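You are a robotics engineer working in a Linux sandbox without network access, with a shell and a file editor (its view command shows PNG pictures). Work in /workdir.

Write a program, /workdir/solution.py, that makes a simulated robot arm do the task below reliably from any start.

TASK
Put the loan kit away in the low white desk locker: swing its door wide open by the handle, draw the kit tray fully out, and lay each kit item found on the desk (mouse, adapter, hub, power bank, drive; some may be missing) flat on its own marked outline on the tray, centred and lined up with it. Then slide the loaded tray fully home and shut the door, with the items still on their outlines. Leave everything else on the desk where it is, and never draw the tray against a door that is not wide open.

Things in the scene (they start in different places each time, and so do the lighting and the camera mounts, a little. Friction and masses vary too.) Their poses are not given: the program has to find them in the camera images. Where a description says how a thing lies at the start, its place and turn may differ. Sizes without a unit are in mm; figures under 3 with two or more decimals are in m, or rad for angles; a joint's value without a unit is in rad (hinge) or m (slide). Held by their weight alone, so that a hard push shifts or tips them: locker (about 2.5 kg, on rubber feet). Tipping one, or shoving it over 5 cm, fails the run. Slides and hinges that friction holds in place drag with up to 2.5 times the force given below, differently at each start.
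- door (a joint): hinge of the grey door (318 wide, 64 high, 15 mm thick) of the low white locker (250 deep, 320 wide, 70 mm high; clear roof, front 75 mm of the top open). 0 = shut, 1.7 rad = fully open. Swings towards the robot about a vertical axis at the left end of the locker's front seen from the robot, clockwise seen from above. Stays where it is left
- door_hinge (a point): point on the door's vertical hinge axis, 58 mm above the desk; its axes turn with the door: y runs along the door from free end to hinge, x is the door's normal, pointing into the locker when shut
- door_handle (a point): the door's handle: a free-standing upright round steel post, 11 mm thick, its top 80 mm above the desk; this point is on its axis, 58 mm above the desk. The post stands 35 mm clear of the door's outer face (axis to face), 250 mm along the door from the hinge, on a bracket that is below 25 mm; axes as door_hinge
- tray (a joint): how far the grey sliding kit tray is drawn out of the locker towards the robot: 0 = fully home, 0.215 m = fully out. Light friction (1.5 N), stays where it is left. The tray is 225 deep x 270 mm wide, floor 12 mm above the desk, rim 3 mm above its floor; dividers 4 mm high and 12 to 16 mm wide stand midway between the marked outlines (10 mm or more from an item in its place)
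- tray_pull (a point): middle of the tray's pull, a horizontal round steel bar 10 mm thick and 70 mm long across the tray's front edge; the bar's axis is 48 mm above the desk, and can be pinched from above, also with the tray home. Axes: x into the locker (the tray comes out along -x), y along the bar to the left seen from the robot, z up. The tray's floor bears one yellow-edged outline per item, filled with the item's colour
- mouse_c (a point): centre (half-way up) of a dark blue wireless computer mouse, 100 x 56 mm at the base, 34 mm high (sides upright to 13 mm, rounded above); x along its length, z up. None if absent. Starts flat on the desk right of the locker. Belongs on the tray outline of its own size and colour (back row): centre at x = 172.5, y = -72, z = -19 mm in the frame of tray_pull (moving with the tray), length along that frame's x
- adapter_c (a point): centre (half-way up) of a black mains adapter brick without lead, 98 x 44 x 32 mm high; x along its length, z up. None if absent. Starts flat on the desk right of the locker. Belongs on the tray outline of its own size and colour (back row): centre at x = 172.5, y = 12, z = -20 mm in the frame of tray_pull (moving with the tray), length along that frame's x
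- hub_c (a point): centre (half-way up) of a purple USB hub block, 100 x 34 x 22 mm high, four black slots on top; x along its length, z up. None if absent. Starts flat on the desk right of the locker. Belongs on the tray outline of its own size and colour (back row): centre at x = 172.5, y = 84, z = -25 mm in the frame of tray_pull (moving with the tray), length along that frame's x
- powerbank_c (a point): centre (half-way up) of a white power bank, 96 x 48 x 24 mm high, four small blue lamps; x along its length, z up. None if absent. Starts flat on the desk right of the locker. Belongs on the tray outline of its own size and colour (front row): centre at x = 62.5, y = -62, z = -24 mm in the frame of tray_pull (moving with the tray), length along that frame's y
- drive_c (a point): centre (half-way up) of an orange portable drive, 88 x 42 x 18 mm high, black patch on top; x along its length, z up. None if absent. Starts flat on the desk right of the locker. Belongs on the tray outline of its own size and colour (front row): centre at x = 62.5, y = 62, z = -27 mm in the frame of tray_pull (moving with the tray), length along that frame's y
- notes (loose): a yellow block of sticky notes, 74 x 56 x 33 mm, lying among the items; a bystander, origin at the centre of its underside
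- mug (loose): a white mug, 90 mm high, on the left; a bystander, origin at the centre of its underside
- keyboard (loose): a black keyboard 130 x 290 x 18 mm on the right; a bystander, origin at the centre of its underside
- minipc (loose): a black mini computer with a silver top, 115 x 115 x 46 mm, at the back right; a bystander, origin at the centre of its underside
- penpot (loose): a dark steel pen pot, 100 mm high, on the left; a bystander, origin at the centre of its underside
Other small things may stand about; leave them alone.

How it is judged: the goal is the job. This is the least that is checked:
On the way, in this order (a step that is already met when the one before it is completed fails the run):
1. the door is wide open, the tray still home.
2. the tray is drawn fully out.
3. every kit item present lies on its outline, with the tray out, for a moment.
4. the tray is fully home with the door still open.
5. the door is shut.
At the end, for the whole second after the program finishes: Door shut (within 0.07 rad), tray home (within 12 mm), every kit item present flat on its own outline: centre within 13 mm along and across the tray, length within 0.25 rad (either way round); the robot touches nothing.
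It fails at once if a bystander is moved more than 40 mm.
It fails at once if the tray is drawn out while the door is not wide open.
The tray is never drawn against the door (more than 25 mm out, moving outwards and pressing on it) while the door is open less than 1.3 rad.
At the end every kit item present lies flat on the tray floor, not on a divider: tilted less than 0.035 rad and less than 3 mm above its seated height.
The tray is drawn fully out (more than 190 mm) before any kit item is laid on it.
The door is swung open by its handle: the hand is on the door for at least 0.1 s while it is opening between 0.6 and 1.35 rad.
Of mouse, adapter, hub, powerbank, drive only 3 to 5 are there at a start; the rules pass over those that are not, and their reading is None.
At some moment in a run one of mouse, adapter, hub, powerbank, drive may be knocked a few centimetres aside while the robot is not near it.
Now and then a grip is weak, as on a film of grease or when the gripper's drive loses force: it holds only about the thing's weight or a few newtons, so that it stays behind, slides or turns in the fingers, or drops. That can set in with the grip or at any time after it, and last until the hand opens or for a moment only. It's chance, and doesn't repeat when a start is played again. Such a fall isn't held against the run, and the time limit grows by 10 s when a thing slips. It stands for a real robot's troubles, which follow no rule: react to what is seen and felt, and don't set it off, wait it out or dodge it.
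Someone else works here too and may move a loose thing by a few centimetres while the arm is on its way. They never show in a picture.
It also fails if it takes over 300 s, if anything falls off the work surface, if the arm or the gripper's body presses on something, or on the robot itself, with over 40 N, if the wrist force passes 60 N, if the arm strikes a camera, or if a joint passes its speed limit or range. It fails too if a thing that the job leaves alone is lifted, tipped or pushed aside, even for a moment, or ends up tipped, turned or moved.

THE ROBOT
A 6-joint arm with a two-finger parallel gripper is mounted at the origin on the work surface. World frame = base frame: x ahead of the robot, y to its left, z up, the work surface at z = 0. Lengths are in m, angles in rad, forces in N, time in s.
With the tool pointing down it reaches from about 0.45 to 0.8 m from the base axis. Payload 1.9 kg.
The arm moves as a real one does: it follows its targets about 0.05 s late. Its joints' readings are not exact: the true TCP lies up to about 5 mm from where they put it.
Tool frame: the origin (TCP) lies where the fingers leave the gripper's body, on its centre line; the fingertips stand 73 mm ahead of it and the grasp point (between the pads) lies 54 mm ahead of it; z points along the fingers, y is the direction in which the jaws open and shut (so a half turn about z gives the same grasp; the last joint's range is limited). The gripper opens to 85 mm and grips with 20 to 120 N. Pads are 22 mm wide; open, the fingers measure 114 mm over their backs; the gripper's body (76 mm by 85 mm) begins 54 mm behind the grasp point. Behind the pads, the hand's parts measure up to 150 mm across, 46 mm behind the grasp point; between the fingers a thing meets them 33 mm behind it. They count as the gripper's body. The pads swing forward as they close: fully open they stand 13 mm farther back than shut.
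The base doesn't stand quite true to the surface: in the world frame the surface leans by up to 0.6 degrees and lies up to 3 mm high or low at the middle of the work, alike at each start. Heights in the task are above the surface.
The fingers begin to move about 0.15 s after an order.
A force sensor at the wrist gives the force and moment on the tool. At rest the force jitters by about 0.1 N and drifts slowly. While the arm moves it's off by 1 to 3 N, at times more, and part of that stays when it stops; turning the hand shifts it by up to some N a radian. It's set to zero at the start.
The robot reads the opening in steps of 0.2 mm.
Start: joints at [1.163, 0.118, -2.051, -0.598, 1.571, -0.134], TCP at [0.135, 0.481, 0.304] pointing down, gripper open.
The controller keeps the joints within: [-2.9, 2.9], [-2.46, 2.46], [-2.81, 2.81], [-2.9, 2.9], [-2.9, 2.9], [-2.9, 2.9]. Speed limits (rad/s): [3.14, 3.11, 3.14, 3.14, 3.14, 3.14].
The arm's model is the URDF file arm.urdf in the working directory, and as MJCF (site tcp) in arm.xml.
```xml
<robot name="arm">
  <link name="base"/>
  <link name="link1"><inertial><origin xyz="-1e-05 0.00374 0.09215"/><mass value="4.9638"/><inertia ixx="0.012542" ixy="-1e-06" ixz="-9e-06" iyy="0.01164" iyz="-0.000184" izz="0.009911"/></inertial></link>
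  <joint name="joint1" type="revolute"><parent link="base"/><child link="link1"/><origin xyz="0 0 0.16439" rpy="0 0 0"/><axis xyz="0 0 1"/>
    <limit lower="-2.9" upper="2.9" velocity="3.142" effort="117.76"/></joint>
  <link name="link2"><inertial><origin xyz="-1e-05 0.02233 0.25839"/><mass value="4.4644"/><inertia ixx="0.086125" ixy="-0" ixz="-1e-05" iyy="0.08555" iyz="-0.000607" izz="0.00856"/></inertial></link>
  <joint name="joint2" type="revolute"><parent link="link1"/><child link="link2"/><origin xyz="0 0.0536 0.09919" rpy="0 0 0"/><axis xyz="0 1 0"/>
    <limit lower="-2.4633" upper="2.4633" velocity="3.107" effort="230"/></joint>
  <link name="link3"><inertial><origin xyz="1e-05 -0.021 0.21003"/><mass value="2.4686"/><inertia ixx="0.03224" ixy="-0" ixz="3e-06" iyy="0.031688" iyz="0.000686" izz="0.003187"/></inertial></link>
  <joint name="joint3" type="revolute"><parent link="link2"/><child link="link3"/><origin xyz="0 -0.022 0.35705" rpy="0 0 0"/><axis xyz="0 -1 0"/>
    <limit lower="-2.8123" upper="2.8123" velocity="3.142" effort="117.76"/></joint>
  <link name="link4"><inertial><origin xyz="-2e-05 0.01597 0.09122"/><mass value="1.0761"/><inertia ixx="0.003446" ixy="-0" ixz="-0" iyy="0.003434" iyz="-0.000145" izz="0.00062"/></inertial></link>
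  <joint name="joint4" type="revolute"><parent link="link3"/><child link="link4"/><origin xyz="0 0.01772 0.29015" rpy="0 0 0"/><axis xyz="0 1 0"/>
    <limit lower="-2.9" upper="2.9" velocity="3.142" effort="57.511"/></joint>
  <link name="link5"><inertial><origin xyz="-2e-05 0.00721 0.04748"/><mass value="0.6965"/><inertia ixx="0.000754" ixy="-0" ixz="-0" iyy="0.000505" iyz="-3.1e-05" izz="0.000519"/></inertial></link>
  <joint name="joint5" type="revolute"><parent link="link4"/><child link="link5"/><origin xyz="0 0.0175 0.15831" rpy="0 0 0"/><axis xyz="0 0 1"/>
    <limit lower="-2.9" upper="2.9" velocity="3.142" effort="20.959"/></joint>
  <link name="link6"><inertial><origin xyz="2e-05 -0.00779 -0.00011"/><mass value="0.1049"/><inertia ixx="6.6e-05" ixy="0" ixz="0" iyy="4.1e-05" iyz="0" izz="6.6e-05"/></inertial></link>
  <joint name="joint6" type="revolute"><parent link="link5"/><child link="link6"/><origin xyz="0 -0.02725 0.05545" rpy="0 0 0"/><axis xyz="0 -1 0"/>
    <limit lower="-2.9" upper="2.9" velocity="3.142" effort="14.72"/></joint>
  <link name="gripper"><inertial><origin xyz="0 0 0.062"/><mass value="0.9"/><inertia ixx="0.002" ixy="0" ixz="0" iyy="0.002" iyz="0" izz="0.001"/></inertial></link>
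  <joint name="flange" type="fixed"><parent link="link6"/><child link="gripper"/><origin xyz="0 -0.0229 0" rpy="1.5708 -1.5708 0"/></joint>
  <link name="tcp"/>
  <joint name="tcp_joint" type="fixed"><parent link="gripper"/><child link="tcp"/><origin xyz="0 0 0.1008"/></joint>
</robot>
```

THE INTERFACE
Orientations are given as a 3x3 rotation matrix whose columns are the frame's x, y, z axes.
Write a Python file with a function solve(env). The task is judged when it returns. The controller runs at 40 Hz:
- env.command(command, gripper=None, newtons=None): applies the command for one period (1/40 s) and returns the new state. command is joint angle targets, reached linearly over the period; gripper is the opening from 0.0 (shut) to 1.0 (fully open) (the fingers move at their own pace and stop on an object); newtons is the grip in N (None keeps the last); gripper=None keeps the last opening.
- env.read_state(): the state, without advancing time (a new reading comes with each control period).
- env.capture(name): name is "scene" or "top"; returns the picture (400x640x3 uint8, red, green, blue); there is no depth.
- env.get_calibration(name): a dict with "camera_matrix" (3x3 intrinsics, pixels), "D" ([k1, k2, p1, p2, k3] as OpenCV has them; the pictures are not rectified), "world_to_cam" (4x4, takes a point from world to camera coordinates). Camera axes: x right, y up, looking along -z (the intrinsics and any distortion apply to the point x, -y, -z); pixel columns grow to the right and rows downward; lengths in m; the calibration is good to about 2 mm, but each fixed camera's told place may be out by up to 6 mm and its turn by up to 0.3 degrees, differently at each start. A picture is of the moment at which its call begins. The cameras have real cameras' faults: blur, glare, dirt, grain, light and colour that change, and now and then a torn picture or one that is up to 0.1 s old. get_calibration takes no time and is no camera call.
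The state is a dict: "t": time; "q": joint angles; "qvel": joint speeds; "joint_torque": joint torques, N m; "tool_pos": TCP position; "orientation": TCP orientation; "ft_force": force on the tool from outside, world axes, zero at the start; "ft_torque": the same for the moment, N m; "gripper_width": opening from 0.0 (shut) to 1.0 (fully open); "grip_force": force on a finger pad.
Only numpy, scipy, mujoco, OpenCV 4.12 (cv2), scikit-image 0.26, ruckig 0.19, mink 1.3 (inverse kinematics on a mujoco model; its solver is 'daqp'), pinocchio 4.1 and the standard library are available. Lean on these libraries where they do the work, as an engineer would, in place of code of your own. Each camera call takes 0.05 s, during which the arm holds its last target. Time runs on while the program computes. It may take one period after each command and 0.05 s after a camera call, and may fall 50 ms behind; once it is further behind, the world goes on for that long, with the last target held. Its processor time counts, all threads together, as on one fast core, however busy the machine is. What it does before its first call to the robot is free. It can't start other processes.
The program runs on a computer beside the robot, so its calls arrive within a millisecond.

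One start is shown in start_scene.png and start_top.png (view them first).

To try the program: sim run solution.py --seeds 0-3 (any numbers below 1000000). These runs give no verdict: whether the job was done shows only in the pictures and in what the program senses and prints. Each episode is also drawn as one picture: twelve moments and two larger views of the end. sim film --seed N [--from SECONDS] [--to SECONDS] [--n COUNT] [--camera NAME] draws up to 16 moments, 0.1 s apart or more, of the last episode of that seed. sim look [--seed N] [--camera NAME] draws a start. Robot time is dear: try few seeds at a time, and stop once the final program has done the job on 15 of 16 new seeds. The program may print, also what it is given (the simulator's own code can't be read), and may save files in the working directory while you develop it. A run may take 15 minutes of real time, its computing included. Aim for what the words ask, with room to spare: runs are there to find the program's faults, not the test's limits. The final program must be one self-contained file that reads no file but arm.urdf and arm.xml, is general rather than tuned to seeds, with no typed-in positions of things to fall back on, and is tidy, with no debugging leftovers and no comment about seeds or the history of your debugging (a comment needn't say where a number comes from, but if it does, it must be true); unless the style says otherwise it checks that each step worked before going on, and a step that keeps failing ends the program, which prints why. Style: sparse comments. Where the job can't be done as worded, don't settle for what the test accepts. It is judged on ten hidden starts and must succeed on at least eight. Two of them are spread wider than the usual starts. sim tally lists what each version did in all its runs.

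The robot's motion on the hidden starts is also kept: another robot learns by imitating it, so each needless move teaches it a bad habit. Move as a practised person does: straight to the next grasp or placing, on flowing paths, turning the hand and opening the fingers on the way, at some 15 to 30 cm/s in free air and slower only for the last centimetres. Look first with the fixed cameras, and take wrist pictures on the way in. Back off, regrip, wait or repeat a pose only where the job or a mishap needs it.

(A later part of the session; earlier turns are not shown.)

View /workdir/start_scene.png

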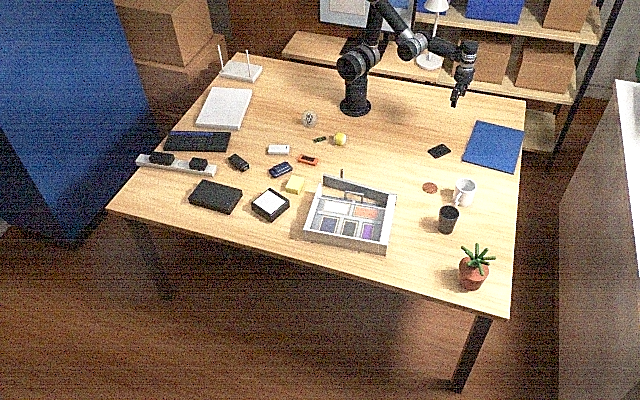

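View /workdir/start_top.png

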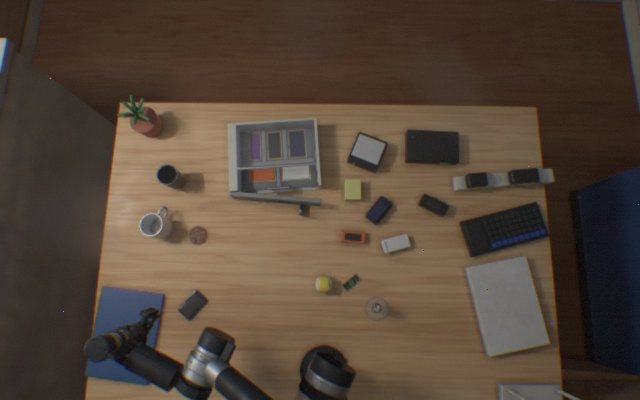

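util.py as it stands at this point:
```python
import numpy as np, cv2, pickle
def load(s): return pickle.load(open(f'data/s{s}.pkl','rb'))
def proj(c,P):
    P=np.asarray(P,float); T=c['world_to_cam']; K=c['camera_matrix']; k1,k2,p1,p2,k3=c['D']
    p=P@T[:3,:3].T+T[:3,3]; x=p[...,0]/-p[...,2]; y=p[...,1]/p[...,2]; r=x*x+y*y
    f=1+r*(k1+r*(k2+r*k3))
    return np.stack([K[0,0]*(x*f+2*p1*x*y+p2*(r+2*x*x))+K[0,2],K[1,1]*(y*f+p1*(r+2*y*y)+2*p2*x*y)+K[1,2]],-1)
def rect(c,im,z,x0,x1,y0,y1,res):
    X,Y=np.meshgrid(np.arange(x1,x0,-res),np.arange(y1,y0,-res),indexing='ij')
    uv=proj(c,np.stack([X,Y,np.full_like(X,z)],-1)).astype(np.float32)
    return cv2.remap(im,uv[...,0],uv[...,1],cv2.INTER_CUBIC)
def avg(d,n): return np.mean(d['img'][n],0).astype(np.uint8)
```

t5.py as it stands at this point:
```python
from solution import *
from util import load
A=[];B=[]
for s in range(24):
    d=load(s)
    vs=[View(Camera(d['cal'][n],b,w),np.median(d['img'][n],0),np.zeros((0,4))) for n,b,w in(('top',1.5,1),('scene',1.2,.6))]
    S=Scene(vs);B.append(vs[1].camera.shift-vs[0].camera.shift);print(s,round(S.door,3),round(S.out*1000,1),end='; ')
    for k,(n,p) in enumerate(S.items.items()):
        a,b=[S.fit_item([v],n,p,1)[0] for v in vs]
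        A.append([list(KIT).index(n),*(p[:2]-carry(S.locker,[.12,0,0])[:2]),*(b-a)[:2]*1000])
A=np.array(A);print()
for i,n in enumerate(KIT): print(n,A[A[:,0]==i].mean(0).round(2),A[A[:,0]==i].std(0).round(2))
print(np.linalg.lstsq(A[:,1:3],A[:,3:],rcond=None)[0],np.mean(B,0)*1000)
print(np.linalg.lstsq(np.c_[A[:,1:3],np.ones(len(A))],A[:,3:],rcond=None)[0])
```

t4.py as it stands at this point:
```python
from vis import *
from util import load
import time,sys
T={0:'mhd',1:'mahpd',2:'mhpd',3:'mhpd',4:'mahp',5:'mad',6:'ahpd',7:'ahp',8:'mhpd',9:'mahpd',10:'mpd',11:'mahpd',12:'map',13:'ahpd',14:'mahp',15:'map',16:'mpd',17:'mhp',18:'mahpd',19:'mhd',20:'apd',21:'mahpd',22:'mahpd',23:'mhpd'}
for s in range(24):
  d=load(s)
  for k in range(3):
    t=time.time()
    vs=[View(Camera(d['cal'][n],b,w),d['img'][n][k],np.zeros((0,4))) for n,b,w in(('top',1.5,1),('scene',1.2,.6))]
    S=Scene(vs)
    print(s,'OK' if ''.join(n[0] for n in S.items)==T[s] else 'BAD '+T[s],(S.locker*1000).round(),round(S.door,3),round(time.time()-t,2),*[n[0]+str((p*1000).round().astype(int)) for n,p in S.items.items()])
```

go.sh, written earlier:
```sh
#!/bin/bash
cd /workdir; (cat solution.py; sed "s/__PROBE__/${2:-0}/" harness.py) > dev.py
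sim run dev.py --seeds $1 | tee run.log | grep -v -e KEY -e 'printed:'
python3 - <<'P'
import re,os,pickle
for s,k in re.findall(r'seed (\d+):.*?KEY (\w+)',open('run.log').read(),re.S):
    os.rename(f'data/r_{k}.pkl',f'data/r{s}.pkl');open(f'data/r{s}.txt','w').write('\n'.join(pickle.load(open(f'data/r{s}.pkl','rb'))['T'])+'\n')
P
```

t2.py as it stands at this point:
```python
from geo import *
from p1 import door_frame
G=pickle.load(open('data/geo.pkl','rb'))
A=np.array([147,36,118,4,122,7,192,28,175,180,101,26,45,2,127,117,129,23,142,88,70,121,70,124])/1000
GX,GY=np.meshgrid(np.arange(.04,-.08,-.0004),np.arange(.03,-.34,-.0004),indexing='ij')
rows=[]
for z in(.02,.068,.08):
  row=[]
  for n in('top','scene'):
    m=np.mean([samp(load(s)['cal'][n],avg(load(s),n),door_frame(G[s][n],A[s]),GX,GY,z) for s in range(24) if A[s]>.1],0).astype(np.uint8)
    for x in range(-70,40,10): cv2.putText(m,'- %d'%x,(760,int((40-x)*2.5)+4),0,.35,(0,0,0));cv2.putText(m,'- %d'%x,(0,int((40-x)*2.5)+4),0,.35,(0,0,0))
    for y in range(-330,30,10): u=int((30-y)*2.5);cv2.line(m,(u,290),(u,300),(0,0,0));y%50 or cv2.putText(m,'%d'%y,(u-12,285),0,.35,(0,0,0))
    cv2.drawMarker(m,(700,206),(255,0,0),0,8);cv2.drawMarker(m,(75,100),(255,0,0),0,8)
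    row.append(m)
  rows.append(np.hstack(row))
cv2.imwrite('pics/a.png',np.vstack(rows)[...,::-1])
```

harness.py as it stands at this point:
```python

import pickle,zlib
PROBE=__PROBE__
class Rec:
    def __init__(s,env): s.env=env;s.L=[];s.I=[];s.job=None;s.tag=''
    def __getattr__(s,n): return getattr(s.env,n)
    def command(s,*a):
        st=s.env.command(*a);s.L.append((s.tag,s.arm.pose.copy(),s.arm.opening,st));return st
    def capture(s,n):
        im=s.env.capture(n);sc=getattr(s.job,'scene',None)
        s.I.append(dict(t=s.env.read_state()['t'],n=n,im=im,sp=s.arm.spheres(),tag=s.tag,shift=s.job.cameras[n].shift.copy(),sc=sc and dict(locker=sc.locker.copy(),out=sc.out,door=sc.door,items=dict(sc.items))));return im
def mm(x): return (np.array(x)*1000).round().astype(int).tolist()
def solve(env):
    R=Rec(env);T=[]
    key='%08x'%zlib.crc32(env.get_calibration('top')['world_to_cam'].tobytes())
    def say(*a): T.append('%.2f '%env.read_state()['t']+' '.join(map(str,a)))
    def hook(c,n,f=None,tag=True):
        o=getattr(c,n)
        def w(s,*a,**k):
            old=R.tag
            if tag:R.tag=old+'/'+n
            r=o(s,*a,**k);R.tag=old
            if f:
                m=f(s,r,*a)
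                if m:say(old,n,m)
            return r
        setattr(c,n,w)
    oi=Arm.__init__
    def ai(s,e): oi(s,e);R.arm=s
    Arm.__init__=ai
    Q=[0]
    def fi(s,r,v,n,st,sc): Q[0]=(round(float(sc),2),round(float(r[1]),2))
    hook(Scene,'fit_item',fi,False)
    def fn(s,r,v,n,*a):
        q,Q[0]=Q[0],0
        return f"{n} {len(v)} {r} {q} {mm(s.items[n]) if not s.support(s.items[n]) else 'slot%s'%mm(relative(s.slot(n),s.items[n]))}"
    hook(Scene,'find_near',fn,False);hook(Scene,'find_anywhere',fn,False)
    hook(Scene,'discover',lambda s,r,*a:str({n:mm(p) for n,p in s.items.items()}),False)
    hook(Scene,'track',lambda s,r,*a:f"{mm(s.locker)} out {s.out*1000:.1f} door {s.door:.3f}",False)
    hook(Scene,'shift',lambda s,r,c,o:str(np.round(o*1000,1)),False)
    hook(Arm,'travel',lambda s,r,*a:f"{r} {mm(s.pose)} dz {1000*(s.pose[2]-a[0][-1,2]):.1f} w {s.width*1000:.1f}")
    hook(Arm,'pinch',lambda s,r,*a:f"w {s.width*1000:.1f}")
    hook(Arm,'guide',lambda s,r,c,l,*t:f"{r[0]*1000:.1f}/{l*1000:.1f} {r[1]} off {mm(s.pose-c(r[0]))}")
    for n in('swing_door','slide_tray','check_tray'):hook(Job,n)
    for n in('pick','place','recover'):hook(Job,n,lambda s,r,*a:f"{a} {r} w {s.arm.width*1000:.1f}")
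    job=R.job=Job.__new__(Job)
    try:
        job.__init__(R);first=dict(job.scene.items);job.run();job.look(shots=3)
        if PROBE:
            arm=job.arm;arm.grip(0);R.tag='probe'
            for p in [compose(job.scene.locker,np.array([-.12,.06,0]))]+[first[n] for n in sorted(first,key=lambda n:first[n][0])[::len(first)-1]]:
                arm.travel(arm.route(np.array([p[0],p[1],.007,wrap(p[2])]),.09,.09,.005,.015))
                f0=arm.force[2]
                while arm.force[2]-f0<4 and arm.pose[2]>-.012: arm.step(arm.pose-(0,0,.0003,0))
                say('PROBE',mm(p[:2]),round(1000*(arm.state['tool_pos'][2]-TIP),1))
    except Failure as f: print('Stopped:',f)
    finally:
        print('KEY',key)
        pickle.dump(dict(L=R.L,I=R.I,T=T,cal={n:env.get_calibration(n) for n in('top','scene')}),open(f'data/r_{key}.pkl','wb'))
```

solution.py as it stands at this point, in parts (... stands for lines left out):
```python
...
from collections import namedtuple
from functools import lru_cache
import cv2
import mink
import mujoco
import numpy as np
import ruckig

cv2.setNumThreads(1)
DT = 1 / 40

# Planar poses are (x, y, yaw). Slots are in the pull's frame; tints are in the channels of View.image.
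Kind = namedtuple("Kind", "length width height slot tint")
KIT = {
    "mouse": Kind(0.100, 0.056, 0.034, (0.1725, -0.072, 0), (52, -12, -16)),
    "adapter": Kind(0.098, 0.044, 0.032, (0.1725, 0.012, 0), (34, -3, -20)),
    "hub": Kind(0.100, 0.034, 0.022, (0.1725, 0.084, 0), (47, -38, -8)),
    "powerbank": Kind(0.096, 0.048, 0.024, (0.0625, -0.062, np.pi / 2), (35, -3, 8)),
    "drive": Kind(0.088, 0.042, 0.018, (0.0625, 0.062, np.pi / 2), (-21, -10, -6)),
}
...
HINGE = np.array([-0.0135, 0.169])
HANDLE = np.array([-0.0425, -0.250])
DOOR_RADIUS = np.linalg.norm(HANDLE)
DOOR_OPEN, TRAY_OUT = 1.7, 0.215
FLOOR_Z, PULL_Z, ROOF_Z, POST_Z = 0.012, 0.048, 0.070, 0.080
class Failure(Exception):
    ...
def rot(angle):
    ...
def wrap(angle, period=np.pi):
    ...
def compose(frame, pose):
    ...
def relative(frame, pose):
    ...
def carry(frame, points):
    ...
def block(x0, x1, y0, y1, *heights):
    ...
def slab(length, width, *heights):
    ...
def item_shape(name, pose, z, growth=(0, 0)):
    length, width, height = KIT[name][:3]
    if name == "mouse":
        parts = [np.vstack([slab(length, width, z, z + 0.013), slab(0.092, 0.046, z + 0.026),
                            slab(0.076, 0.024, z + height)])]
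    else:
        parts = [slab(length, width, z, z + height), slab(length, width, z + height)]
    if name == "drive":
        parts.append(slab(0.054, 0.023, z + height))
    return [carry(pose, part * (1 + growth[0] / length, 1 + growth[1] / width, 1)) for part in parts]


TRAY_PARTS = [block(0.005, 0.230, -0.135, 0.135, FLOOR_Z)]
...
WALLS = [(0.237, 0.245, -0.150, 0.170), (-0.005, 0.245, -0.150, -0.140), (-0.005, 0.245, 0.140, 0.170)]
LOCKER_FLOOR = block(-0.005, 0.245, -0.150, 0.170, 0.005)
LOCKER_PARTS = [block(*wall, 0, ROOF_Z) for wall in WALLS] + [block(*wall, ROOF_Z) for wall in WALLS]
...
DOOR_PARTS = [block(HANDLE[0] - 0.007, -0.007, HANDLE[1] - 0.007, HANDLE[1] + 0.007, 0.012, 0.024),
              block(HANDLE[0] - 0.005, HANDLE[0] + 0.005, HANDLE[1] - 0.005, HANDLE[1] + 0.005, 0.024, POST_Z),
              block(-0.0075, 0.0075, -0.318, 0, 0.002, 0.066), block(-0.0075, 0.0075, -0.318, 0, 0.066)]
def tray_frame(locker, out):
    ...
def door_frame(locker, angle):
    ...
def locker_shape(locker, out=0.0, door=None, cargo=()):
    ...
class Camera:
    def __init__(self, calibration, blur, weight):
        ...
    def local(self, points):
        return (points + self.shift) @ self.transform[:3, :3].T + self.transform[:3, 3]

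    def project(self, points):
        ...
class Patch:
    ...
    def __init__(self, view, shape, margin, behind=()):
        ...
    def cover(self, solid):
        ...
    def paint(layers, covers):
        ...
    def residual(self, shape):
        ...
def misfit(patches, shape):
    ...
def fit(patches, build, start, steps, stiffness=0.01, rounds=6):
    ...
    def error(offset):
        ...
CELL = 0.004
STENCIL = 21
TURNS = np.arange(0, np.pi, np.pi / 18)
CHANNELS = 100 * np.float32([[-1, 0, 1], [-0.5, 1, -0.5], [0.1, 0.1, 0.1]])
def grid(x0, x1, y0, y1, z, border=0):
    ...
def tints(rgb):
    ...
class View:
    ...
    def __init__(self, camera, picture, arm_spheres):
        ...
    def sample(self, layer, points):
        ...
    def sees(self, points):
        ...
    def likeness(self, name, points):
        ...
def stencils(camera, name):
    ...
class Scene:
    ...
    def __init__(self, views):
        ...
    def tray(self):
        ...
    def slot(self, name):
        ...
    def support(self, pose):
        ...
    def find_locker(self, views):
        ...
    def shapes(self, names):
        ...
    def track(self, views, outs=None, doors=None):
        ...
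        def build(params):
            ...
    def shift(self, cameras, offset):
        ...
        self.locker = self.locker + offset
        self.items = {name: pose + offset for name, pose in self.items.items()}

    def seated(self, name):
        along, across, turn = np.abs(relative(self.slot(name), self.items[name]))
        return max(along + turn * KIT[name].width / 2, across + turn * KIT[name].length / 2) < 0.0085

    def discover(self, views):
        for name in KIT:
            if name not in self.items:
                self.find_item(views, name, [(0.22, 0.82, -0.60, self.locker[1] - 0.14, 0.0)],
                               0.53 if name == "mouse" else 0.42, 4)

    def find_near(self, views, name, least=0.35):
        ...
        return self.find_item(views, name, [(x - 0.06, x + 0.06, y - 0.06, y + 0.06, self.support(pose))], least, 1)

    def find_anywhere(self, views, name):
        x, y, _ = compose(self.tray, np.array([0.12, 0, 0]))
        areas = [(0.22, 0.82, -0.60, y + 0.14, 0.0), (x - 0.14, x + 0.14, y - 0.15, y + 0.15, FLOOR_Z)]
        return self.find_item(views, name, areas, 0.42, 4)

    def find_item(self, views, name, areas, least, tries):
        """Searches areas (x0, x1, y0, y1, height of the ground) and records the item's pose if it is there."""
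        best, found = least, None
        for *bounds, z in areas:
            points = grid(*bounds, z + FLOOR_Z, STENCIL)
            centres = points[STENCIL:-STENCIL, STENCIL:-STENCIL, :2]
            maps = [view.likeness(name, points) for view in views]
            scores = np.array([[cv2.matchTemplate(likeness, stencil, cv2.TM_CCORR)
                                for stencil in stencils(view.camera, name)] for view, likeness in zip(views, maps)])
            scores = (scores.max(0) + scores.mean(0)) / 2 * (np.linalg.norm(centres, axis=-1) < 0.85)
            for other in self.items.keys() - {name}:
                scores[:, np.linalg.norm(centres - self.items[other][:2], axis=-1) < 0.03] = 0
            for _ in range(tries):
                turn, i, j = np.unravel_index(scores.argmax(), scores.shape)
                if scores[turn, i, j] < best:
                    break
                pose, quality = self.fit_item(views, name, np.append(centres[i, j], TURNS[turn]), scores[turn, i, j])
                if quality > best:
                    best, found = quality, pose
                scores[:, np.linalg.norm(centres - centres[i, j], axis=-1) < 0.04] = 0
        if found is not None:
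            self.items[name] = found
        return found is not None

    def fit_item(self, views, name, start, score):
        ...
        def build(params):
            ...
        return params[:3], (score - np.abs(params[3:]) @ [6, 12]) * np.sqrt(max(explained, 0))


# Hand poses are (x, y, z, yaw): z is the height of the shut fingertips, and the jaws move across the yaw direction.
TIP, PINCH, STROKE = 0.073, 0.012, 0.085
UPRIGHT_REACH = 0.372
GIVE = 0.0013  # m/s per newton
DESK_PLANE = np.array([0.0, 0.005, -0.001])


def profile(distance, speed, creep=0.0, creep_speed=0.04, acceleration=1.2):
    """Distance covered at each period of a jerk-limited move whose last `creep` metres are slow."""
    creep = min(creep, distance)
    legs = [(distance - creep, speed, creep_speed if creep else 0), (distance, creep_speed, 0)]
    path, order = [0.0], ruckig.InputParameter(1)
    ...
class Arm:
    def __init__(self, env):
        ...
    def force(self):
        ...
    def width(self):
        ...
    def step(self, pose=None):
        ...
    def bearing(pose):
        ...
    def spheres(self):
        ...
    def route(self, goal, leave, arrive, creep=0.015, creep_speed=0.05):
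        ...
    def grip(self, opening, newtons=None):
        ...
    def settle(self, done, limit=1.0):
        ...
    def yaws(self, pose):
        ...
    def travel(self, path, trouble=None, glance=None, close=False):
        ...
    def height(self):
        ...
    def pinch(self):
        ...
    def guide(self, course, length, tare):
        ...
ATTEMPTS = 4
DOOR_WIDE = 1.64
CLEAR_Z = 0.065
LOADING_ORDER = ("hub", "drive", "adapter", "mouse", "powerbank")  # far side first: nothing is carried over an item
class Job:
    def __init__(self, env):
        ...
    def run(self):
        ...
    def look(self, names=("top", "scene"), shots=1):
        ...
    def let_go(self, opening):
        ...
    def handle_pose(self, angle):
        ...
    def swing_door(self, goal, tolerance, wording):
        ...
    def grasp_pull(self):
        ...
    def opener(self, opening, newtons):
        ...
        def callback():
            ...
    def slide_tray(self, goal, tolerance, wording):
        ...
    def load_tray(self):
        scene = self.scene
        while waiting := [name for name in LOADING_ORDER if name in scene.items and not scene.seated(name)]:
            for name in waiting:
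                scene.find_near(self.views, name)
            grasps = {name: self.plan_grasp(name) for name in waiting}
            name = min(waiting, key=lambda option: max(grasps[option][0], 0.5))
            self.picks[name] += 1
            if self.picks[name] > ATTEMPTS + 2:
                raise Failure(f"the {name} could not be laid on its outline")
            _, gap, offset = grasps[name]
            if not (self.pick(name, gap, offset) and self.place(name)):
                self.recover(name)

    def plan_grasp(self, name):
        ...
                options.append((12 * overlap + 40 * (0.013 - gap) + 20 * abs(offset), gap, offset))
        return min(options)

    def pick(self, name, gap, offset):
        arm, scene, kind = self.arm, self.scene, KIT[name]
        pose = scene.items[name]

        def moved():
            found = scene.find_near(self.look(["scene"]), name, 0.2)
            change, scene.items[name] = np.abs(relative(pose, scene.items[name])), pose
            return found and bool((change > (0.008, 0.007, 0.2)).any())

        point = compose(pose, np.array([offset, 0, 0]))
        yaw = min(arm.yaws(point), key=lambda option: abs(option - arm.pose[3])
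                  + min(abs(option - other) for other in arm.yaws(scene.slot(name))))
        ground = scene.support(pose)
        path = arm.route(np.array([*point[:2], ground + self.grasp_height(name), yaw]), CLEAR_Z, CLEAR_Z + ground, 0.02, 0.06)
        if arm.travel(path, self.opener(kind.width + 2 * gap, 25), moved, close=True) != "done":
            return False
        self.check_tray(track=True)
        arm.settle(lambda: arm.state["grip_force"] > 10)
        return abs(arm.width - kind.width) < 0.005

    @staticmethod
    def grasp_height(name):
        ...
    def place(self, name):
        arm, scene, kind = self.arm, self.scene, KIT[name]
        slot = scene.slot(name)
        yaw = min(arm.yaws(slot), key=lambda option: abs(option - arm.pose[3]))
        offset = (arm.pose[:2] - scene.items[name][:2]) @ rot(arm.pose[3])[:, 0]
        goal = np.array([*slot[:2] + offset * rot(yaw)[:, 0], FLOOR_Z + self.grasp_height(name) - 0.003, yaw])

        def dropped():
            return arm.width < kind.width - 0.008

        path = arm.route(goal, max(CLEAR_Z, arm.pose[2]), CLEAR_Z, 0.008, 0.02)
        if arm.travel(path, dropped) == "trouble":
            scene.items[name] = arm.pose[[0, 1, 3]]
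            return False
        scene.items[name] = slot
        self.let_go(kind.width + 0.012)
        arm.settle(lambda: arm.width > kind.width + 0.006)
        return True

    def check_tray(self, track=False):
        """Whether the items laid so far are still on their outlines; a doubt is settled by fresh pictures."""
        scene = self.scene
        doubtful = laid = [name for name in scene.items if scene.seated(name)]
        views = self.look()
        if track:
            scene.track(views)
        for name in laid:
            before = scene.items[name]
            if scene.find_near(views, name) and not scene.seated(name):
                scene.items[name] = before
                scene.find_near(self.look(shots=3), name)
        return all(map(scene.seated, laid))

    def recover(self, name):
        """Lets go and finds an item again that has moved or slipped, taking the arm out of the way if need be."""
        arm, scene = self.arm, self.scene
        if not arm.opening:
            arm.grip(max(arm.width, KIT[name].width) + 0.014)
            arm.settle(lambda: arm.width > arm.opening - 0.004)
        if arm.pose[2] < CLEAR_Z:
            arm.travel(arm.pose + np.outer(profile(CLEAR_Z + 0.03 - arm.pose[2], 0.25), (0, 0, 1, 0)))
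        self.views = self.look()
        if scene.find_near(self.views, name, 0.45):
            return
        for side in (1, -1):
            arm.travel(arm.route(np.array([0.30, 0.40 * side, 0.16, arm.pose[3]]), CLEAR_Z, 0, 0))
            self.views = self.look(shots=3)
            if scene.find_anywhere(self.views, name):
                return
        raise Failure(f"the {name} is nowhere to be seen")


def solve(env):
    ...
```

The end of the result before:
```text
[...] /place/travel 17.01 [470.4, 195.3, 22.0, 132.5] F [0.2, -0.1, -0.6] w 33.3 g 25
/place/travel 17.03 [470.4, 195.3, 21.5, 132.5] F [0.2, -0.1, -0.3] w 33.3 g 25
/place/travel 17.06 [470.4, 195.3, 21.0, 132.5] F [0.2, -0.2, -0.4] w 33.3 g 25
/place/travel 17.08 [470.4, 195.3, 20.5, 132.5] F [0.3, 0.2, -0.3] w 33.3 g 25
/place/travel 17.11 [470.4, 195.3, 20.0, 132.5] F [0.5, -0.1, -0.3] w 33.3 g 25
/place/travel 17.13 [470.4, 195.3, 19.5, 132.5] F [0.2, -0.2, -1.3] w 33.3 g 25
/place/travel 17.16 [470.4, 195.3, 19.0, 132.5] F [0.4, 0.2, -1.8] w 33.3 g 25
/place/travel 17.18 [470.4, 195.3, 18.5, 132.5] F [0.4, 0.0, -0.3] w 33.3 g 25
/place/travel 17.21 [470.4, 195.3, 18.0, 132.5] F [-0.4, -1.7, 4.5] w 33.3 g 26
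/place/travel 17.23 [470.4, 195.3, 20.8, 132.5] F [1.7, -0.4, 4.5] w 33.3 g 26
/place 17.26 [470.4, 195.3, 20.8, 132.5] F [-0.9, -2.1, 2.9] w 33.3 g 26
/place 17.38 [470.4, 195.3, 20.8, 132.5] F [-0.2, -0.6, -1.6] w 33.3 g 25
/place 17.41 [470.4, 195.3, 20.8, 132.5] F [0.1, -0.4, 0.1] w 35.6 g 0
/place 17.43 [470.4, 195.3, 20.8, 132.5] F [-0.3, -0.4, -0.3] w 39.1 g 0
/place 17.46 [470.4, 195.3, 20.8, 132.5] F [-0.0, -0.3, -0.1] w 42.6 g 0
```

```bash
cd /workdir; python3 - <<'E'
s=open('solution.py').read()
s=s.replace("DESK_PLANE = np.array([0.0, 0.005, -0.001])\n","")
s=s.replace("DT = 1 / 40\n","DT = 1 / 40\nDESK_PLANE = np.array([0.0, 0.01, -0.0008])\n")
s=s.replace('''        return (points + self.shift) @''','''        points = points + self.shift
        points[..., 2] += points[..., :2] @ DESK_PLANE[:2] + DESK_PLANE[2]
        return points @''')
open('solution.py','w').write(s)
E
cat > t6.py <<'E'
from solution import *
from util import load
rows=[]
for s in (1,9,11,18,21):
    d=load(s);I=[np.median(d['img'][n],0).astype(np.uint8) for n in('top','scene')]
    vs=[View(Camera(d['cal'][n],b,w),im,np.zeros((0,4))) for im,(n,b,w) in zip(I,(('top',1.5,1),('scene',1.2,.6)))]
    S=Scene(vs);row=[]
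    for n,p in S.items.items():
        a,b=[S.fit_item([v],n,p,1)[0] for v in vs];v=vs[1]
        c=v.camera.project(np.array([*p[:2],.015])).round().astype(int)-15
        for src in (I[1],np.clip(v.image[...,[0,1,2]]*[2,3,5]+[80,128,128],0,255).astype(np.uint8)):
          im=cv2.resize(src[c[1]:c[1]+30,c[0]:c[0]+30],None,fx=6,fy=6,interpolation=cv2.INTER_CUBIC)
          for q,col in((a,(0,255,0)),(b,(255,0,0))):
            for so in item_shape(n,q,0)[:2]: cv2.polylines(im,[((cv2.convexHull(v.camera.project(so))-c+.5)*6-.5).round().astype(np.int32)],True,col)
          row.append(im)
    rows.append(np.hstack(row))
cv2.imwrite('pics/a.png',np.vstack(rows)[...,::-1])
E
python3 t6.py; python3 t5.py
```

View /workdir/pics/a.png

```text
0 0.145 -1.1; 1 0.055 -2.4; 2 0.121 -0.7; 3 0.016 -0.8; 4 0.125 -0.1; 5 0.02 -2.0; 6 0.189 -0.8; 7 0.047 -0.6; 8 0.174 -0.7; 9 0.192 1.6; 10 0.098 -2.5; 11 0.044 -1.9; 12 0.061 -2.1; 13 0.019 -2.3; 14 0.128 -2.1; 15 0.11 -3.5; 16 0.12 -4.1; 17 0.042 -1.2; 18 0.146 -0.7; 19 0.09 -0.9; 20 0.079 -2.1; 21 0.122 0.1; 22 0.085 0.5; 23 0.126 -0.3; 
mouse [ 0.   -0.21 -0.41 -0.35  0.3 ] [0.   0.09 0.1  2.71 2.6 ]
adapter [ 1.   -0.15 -0.39  8.74  2.85] [0.   0.09 0.12 2.56 2.75]
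hub [ 2.   -0.2  -0.4   3.56  0.12] [0.   0.12 0.09 1.89 2.36]
powerbank [ 3.   -0.24 -0.38  0.51 -1.68] [0.   0.11 0.11 2.5  2.18]
drive [ 4.   -0.21 -0.39  3.41  0.37] [0.   0.06 0.11 2.35 2.13]
[[ 1.20802252  6.72981356]
 [-7.22116191 -4.36919059]] [1.29062148 3.23747132 0.        ]
[[ 5.48912812  5.14175879]
 [ 0.79793275 -7.34383376]
 [ 4.2716461  -1.58454582]]
```

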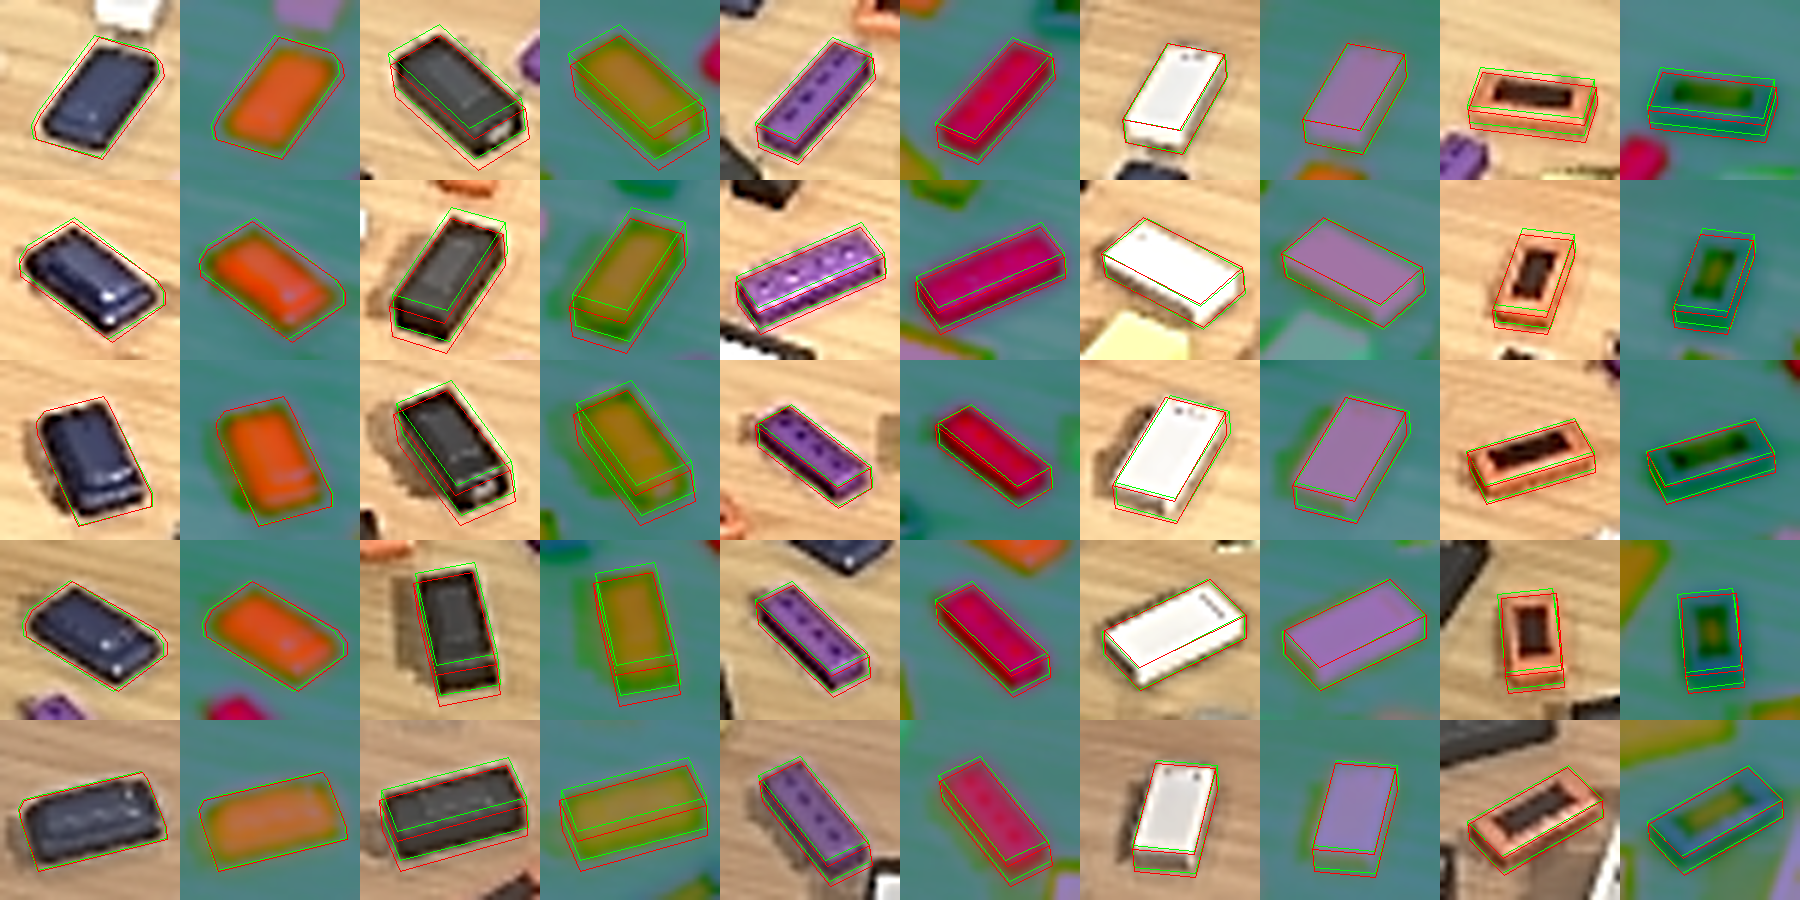

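```bash
cd /workdir; cat > ed.py <<'E'
s=open('solution.py').read()
def cut(a,b,new=''):
    global s
    i=s.index(a);j=s.index(b,i);s=s[:i]+new+s[j:]
def rep(a,b):
    global s
    assert a in s,a
    s=s.replace(a,b)
def save(): open('solution.py','w').write(s)
E
python3 - <<'E'
from ed import *
rep('''        parts = [slab(length, width, z, z + height), slab(length, width, z + height)]
''','''        parts = [slab(length, width, z, z + height)]
    if name == "powerbank":
        parts.append(slab(length, width, z + height))
''')
cut("        def moved():","        point = compose(pose",'''        reference = scene.near(self.views[1:], name, 0.2)
        sighting = None

        def moved():
            nonlocal sighting
            seen = scene.near(self.look(["scene"]), name, 0.2)
            if reference is None or seen is None:
                return reference is not None
            if (np.abs(relative(reference, seen)) > (0.008, 0.006, 0.15)).any():
                sighting = pose + (*(seen - reference)[:2], wrap(seen[2] - reference[2]))
            return sighting is not None

''')
rep('''moved, close=True) != "done":
            return False
''','''moved, close=True) != "done":
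            if sighting is None:
                self.recover(name)
            else:
                scene.items[name], self.views = sighting, self.look()
            return False
''')
rep('''        return abs(arm.width - kind.width) < 0.005
''','''        held = abs(arm.width - kind.width) < 0.005
        if not held:
            self.recover(name)
        return held
''')
rep('''            if not (self.pick(name, gap, offset) and self.place(name)):
                self.recover(name)
''','''            if self.pick(name, gap, offset):
                self.place(name)
''')
rep('''            scene.items[name] = arm.pose[[0, 1, 3]]
            return False
''','''            scene.items[name] = arm.pose[[0, 1, 3]]
            self.recover(name)
            return
''')
rep('''kind.width + 0.006)
        return True
''','''kind.width + 0.006)
''')
cut("    def discover(","    def find_item(",'''    def record(self, name, pose):
        if pose is not None:
            self.items[name] = pose
        return pose is not None

    def discover(self, views):
        area = (0.22, 0.82, -0.60, self.locker[1] - 0.14, 0.0)
        for name in KIT:
            if name not in self.items:
                self.record(name, self.search(views, name, [area], 0.53 if name == "mouse" else 0.42, 4))

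    def near(self, views, name, least=0.35):
        x, y, _ = pose = self.items[name]
        return self.search(views, name, [(x - 0.09, x + 0.09, y - 0.09, y + 0.09, self.support(pose))], least, 2)

    def anywhere(self, views, name):
        x, y, _ = compose(self.tray, np.array([0.12, 0, 0]))
        areas = [(0.22, 0.82, -0.60, y + 0.14, 0.0), (x - 0.14, x + 0.14, y - 0.15, y + 0.15, FLOOR_Z)]
        return self.search(views, name, areas, 0.42, 4)

''')
rep("def find_item(","def search(")
rep("and records the item's pose if it is there","and returns the item's pose, or None")
rep('''        if found is not None:
            self.items[name] = found
        return found is not None

    def fit_item''','''        return found

    def fit_item''')
rep("                scene.find_near(self.views, name)","                scene.record(name, scene.near(self.views, name))")
rep("if scene.find_near(views, name) and","if scene.record(name, scene.near(views, name)) and")
rep("scene.find_near(self.look(shots=3), name)","scene.record(name, scene.near(self.look(shots=3), name))")
rep("scene.find_near(self.views, name, 0.45)","scene.record(name, scene.near(self.views, name, 0.42))")
rep("scene.find_anywhere(self.views, name)","scene.record(name, scene.anywhere(self.views, name))")
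rep("doubtful = laid =","laid =")
save()
h=open('harness.py').read()
a=h.index("    Q=[0]");b=h.index("    hook(Scene,'discover'")
h=h[:a]+'''    Q=[]
    def fi(s,r,v,n,st,sc): Q.append((round(float(sc),2),round(float(r[1]),2)))
    hook(Scene,'fit_item',fi,False)
    def fn(s,r,v,n,*a):
        q=Q[-8:];Q.clear()
        return f"{n} {len(v)} {q} {None if r is None else mm(r) if not s.support(r) else 'slot%s'%mm(relative(s.slot(n),r))}"
    hook(Scene,'near',fn,False);hook(Scene,'anywhere',fn,False);hook(Scene,'discover',lambda *a:Q.clear(),False)
'''+h[b:]
open('harness.py','w').write(h)
E
python3 t5.py | tail -11; python3 t4.py | grep BAD; ./go.sh 1-1 1; cat data/r1.txt
```

```text
0 0.145 -1.1; 1 0.055 -2.4; 2 0.121 -0.7; 3 0.016 -0.8; 4 0.125 -0.1; 5 0.02 -2.0; 6 0.189 -0.8; 7 0.047 -0.6; 8 0.174 -0.7; 9 0.192 1.6; 10 0.098 -2.5; 11 0.044 -1.9; 12 0.061 -2.1; 13 0.019 -2.3; 14 0.128 -2.1; 15 0.11 -3.5; 16 0.12 -4.1; 17 0.042 -1.2; 18 0.146 -0.7; 19 0.09 -0.9; 20 0.079 -2.1; 21 0.122 0.1; 22 0.085 0.5; 23 0.126 -0.3; 
mouse [ 0.   -0.21 -0.41 -0.35  0.3 ] [0.   0.09 0.1  2.71 2.6 ]
adapter [ 1.   -0.14 -0.39 -0.92  0.81] [0.   0.09 0.12 2.92 3.26]
hub [ 2.   -0.2  -0.4  -0.93 -1.03] [0.   0.12 0.09 1.95 2.43]
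powerbank [ 3.   -0.24 -0.38  0.51 -1.68] [0.   0.11 0.11 2.5  2.18]
drive [ 4.   -0.21 -0.38  6.25  1.09] [0.   0.06 0.11 2.34 2.1 ]
[[-7.80251815  5.118982  ]
 [ 2.02100622 -2.60343428]] [1.29062148 3.23747132 0.        ]
[[-6.58146591  2.28368272]
 [ 4.30187222 -7.89963499]
 [ 1.21261191 -2.81570072]]
seed 1: ran (84.43 s, 2.93 s of it while the program computed)
  peaks (forces smoothed over 0.04 s; joint_speed as a share of its limit): {'wrist_N': 39.92, 'joint_speed': 0.59}; upsets: ['hub knocked at 44.2 s']
    Put away: mouse, adapter, hub, powerbank, drive
seed 1 drawn, picture: /workdir/pics/film_29_1.png
1 run
0.76  track [594, 223, 174] out -2.4 door 0.055
0.94  discover {'mouse': [443, -353, -29], 'adapter': [648, -298, 1069], 'hub': [559, -244, 2976], 'powerbank': [314, -371, 52], 'drive': [448, -212, 1749]}
3.62 /swing_door travel done [539, 134, 50, 122] dz 0.0 w 44.9
4.32 /swing_door pinch w 10.1
4.32 /swing_door shift [ 0.3 -2.3]
7.22 /swing_door guide 401.9/401.9 True off [-1, 0, -1, 4]
7.46 /swing_door track [594, 222, 176] out -3.5 door 1.662
9.73 /slide_tray travel done [597, 222, 36, 1747] dz 0.0 w 34.0
10.03 /slide_tray pinch w 8.9
11.88 /slide_tray guide 217.2/221.5 True off [0, 1, -3, 0]
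12.11 /slide_tray track [592, 223, 161] out 210.8 door 1.642
12.11 /slide_tray shift [-2.7 -0.4]
12.13  near hub 2 [(0.95, 0.9)] [557, -247, 2975]
12.13  near drive 2 [(0.89, 0.8)] [446, -214, 1751]
12.13  near adapter 2 [(0.83, 0.73)] [646, -301, 1067]
12.13  near mouse 2 [(0.89, 0.82)] [441, -356, -30]
12.19  near powerbank 2 [(0.92, 0.87)] [311, -374, 52]
12.19 /pick near hub 1 [(0.91, 0.88)] [556, -246, 2965]
14.27 /pick/travel near hub 1 [(0.9, 0.87)] [557, -246, 2965]
15.09 /pick travel done [557, -247, 7, -167] dz 0.0 w 60.0
15.26 /pick/check_tray track [590, 223, 162] out 211.3 door 1.644
15.31  pick ('hub', 0.013, 0) True w 33.3
18.53 /place travel contact [538, 299, 17, 162] dz 0.7 w 33.3
18.76  place ('hub',) None w 42.9
18.76  near drive 2 [(0.89, 0.82)] [446, -214, 1745]
18.76  near adapter 2 [(0.81, 0.72)] [646, -301, 1065]
18.76  near mouse 2 [(0.89, 0.82)] [441, -356, -30]
18.82  near powerbank 2 [(0.93, 0.87)] [311, -374, 51]
18.87 /pick near drive 1 [(0.83, 0.67)] [451, -211, 1736]
21.19 /pick/travel near drive 1 [(0.77, 0.6)] [451, -211, 1729]
22.02 /pick travel done [446, -214, 7, -1396] dz 0.0 w 67.9
22.12 /pick/check_tray track [590, 223, 162] out 211.1 door 1.644
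22.18 /pick/check_tray near hub 2 [(0.81, 0.67)] slot[5, 3, -11]
22.25  pick ('drive', 0.013, 0) True w 41.0
25.23 /place travel contact [433, 260, 17, -1409] dz 0.7 w 41.0
25.45  place ('drive',) None w 50.5
25.45  near adapter 2 [(0.82, 0.73)] [646, -301, 1066]
25.45  near mouse 2 [(0.89, 0.82)] [441, -356, -30]
25.45  near powerbank 2 [(0.92, 0.86)] [311, -374, 50]
25.52 /pick near adapter 1 [(0.71, 0.55)] [644, -297, 1093]
28.10 /pick/travel near adapter 1 [(0.66, 0.51)] [642, -299, 1068]
28.95 /pick travel done [646, -301, 7, -2075] dz 0.0 w 70.0
29.13 /pick/check_tray track [590, 223, 164] out 211.6 door 1.648
29.13 /pick/check_tray near hub 2 [(0.83, 0.7)] slot[5, 3, -14]
29.13 /pick/check_tray near drive 2 [(0.73, 0.64)] slot[0, 0, 9]
29.18  pick ('adapter', 0.013, 0) True w 43.3
32.38 /place travel contact [550, 228, 17, 164] dz 0.8 w 43.3
32.61  place ('adapter',) None w 52.8
32.61  near mouse 2 [(0.89, 0.82)] [441, -356, -30]
32.61  near powerbank 2 [(0.92, 0.86)] [311, -374, 52]
32.66 /pick near mouse 1 [(0.82, 0.63)] [442, -352, -62]
35.23 /pick/travel near mouse 1 [(0.81, 0.62)] [442, -352, -66]
36.06 /pick travel done [441, -356, 4, -30] dz 0.0 w 82.0
36.23 /pick/check_tray track [591, 223, 164] out 212.1 door 1.648
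36.23 /pick/check_tray near adapter 2 [(0.84, 0.53), (0.64, 0.27)] slot[-2, 4, -24]
36.27 /pick/check_tray near hub 2 [(0.79, 0.68)] slot[5, 3, -13]
36.27 /pick/check_tray near drive 2 [(0.75, 0.65)] slot[1, 0, 15]
36.30  pick ('mouse', 0.013, 0) True w 55.1
39.42 /place travel contact [563, 145, 14, 164] dz 1.1 w 55.1
39.65  place ('mouse',) None w 64.4
39.65  near powerbank 2 [(0.92, 0.86)] [311, -374, 50]
39.65 /pick near powerbank 1 [(0.88, 0.82)] [311, -375, 36]
42.17 /pick/travel near powerbank 1 [(0.85, 0.79)] [312, -375, 39]
43.02 /pick travel done [311, -374, 7, 50] dz 0.0 w 73.9
43.20 /pick/check_tray track [590, 223, 164] out 211.9 door 1.650
43.20 /pick/check_tray near mouse 2 [(0.65, 0.46)] slot[7, 4, -24]
43.20 /pick/check_tray near adapter 2 [(0.84, 0.53), (0.64, 0.34)] slot[-2, 5, -19]
43.26 /pick/check_tray near hub 2 [(0.78, 0.67)] slot[5, 3, -10]
43.26 /pick/check_tray near drive 2 [(0.73, 0.64)] slot[1, 0, 15]
43.28  pick ('powerbank', 0.013, 0) True w 47.2
46.43 /place travel done [453, 137, 16, -1407] dz 0.0 w 47.2
46.66  place ('powerbank',) None w 56.5
48.06 /slide_tray travel done [381, 188, 36, -1407] dz 0.0 w 34.0
48.16 /slide_tray/check_tray near mouse 2 [(0.66, 0.47)] slot[7, 4, -25]
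48.16 /slide_tray/check_tray near adapter 2 [(0.84, 0.54), (0.66, 0.35)] slot[-2, 4, -20]
48.23 /slide_tray/check_tray near hub 2 [(0.59, 0.46), (0.49, 0.02)] slot[-9, 28, -9]
48.58 /slide_tray/check_tray near hub 2 [(0.6, 0.47), (0.5, 0.12)] slot[-10, 28, -7]
48.58 /slide_tray/check_tray near powerbank 2 [(0.73, 0.51), (0.51, 0.05)] slot[-1, -3, -9]
48.64 /slide_tray/check_tray near drive 2 [(0.44, 0.31)] None
48.89 /slide_tray near hub 2 [(0.6, 0.48), (0.49, 0.14)] slot[-9, 28, -5]
48.89 /slide_tray/pick near hub 1 [(0.57, 0.46), (0.52, 0.0)] slot[-8, 29, 17]
50.12 /slide_tray/pick/travel near hub 1 [(0.58, 0.49), (0.54, 0.13)] slot[-11, 29, 14]
50.92 /slide_tray/pick travel contact [524, 325, 19, 160] dz -0.0 w 50.1
51.89 /slide_tray/pick/recover travel done [524, 325, 95, 160] dz 0.0 w 64.2
51.99 /slide_tray/pick/recover near hub 2 [(0.45, 0.28), (0.43, 0.32)] None
53.17 /slide_tray/pick/recover travel done [300, 400, 160, 160] dz 0.0 w 64.2
53.60 /slide_tray/pick/recover anywhere hub 2 [(0.58, 0.46), (0.51, 0.43), (0.49, 0.06), (0.48, 0.15), (0.59, 0.47), (0.5, 0.17)] slot[-11, 28, -9]
53.60 /slide_tray/pick recover ('hub',) None w 64.2
53.60 /slide_tray pick ('hub', 0.008, 0.0) False w 64.2
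53.60 /slide_tray near hub 2 [(0.6, 0.48), (0.5, 0.12)] slot[-11, 28, -8]
53.66 /slide_tray/pick near hub 1 [(0.58, 0.46), (0.53, 0.09)] slot[-11, 29, 16]
54.73 /slide_tray/pick/travel near hub 1 [(0.58, 0.47), (0.54, 0.21)] slot[-10, 29, 18]
55.56 /slide_tray/pick travel done [523, 325, 19, 156] dz 0.0 w 50.1
55.77 /slide_tray/pick/check_tray track [588, 222, 161] out 211.6 door 1.673
55.77 /slide_tray/pick/check_tray near mouse 2 [(0.67, 0.48)] slot[7, 4, -13]
55.82 /slide_tray/pick/check_tray near adapter 2 [(0.82, 0.53), (0.63, 0.34)] slot[-2, 4, -18]
55.82 /slide_tray/pick/check_tray near powerbank 2 [(0.72, 0.47)] slot[-1, -6, -66]
56.18 /slide_tray/pick/check_tray near powerbank 2 [(0.72, 0.45), (0.45, 0.01)] slot[-1, -5, -65]
56.18 /slide_tray/pick/check_tray near drive 2 [] None
56.21 /slide_tray pick ('hub', 0.008, 0.0) True w 33.1
57.51 /slide_tray/place travel contact [538, 299, 19, 161] dz 2.7 w 33.1
57.73 /slide_tray place ('hub',) None w 42.6
57.73 /slide_tray near powerbank 2 [(0.67, 0.39), (0.45, 0.05)] slot[-1, -6, -114]
57.80 /slide_tray/pick near powerbank 1 [(0.71, 0.38), (0.52, 0.08)] slot[2, -8, -14]
59.23 /slide_tray/pick/travel near powerbank 1 [(0.66, 0.41), (0.5, 0.11)] slot[2, -5, -12]
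60.10 /slide_tray/pick travel done [457, 137, 19, 1618] dz 0.0 w 64.0
60.30 /slide_tray/pick/check_tray track [588, 221, 159] out 211.0 door 1.683
60.30 /slide_tray/pick/check_tray near mouse 2 [(0.6, 0.48)] slot[7, 3, -7]
60.35 /slide_tray/pick/check_tray near adapter 2 [(0.84, 0.53), (0.59, 0.26)] slot[-4, 4, 7]
60.35 /slide_tray/pick/check_tray near hub 2 [(0.79, 0.66)] slot[3, 2, -4]
60.35 /slide_tray/pick/check_tray near drive 2 [(0.71, 0.6)] slot[1, 0, 2]
60.38 /slide_tray pick ('powerbank', 0.008, 0.0) True w 48.0
61.65 /slide_tray/place travel done [451, 137, 16, 1730] dz 0.0 w 48.0
61.88 /slide_tray place ('powerbank',) None w 57.3
63.27 /slide_tray travel done [379, 188, 36, 1730] dz 0.0 w 34.0
63.38 /slide_tray/check_tray near mouse 2 [(0.61, 0.44)] slot[6, 4, -10]
63.42 /slide_tray/check_tray near adapter 2 [(0.81, 0.53), (0.65, 0.33)] slot[-4, 4, -13]
63.42 /slide_tray/check_tray near hub 2 [(0.78, 0.65)] slot[3, 2, -4]
63.42 /slide_tray/check_tray near powerbank 2 [(0.73, 0.51)] slot[-2, -3, 59]
63.48 /slide_tray/check_tray near drive 2 [(0.46, 0.31)] None
63.68 /slide_tray pinch w 8.9
65.63 /slide_tray guide 214.0/214.0 True off [0, 3, 0, 0]
65.87 /slide_tray track [587, 219, 171] out -2.3 door 1.704
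68.24 /swing_door travel done [293, 417, 50, 826] dz 0.0 w 30.0
68.97 /swing_door pinch w 9.9
71.52 /swing_door guide 422.4/438.2 True off [-1, -1, -1, 0]
71.75 /swing_door track [585, 222, 165] out -3.4 door -0.005
72.47  travel done [534, 129, 129, 117] dz 0.0 w 27.9
74.45 probe travel done [457, 262, 7, 165] dz 0.0 w 0.0
75.20 PROBE [457, 262] 0.5
79.00 probe travel done [314, -371, 7, 52] dz 0.0 w 0.0
79.62 PROBE [314, -371] -4.3
82.38 probe travel done [648, -298, 7, 1069] dz 0.0 w 0.0
82.95 PROBE [648, -298] -3.0
Traceback (most recent call last):
  File "/workdir/t4.py", line 1, in <module>
    from vis import *
ModuleNotFoundError: No module named 'vis'
```

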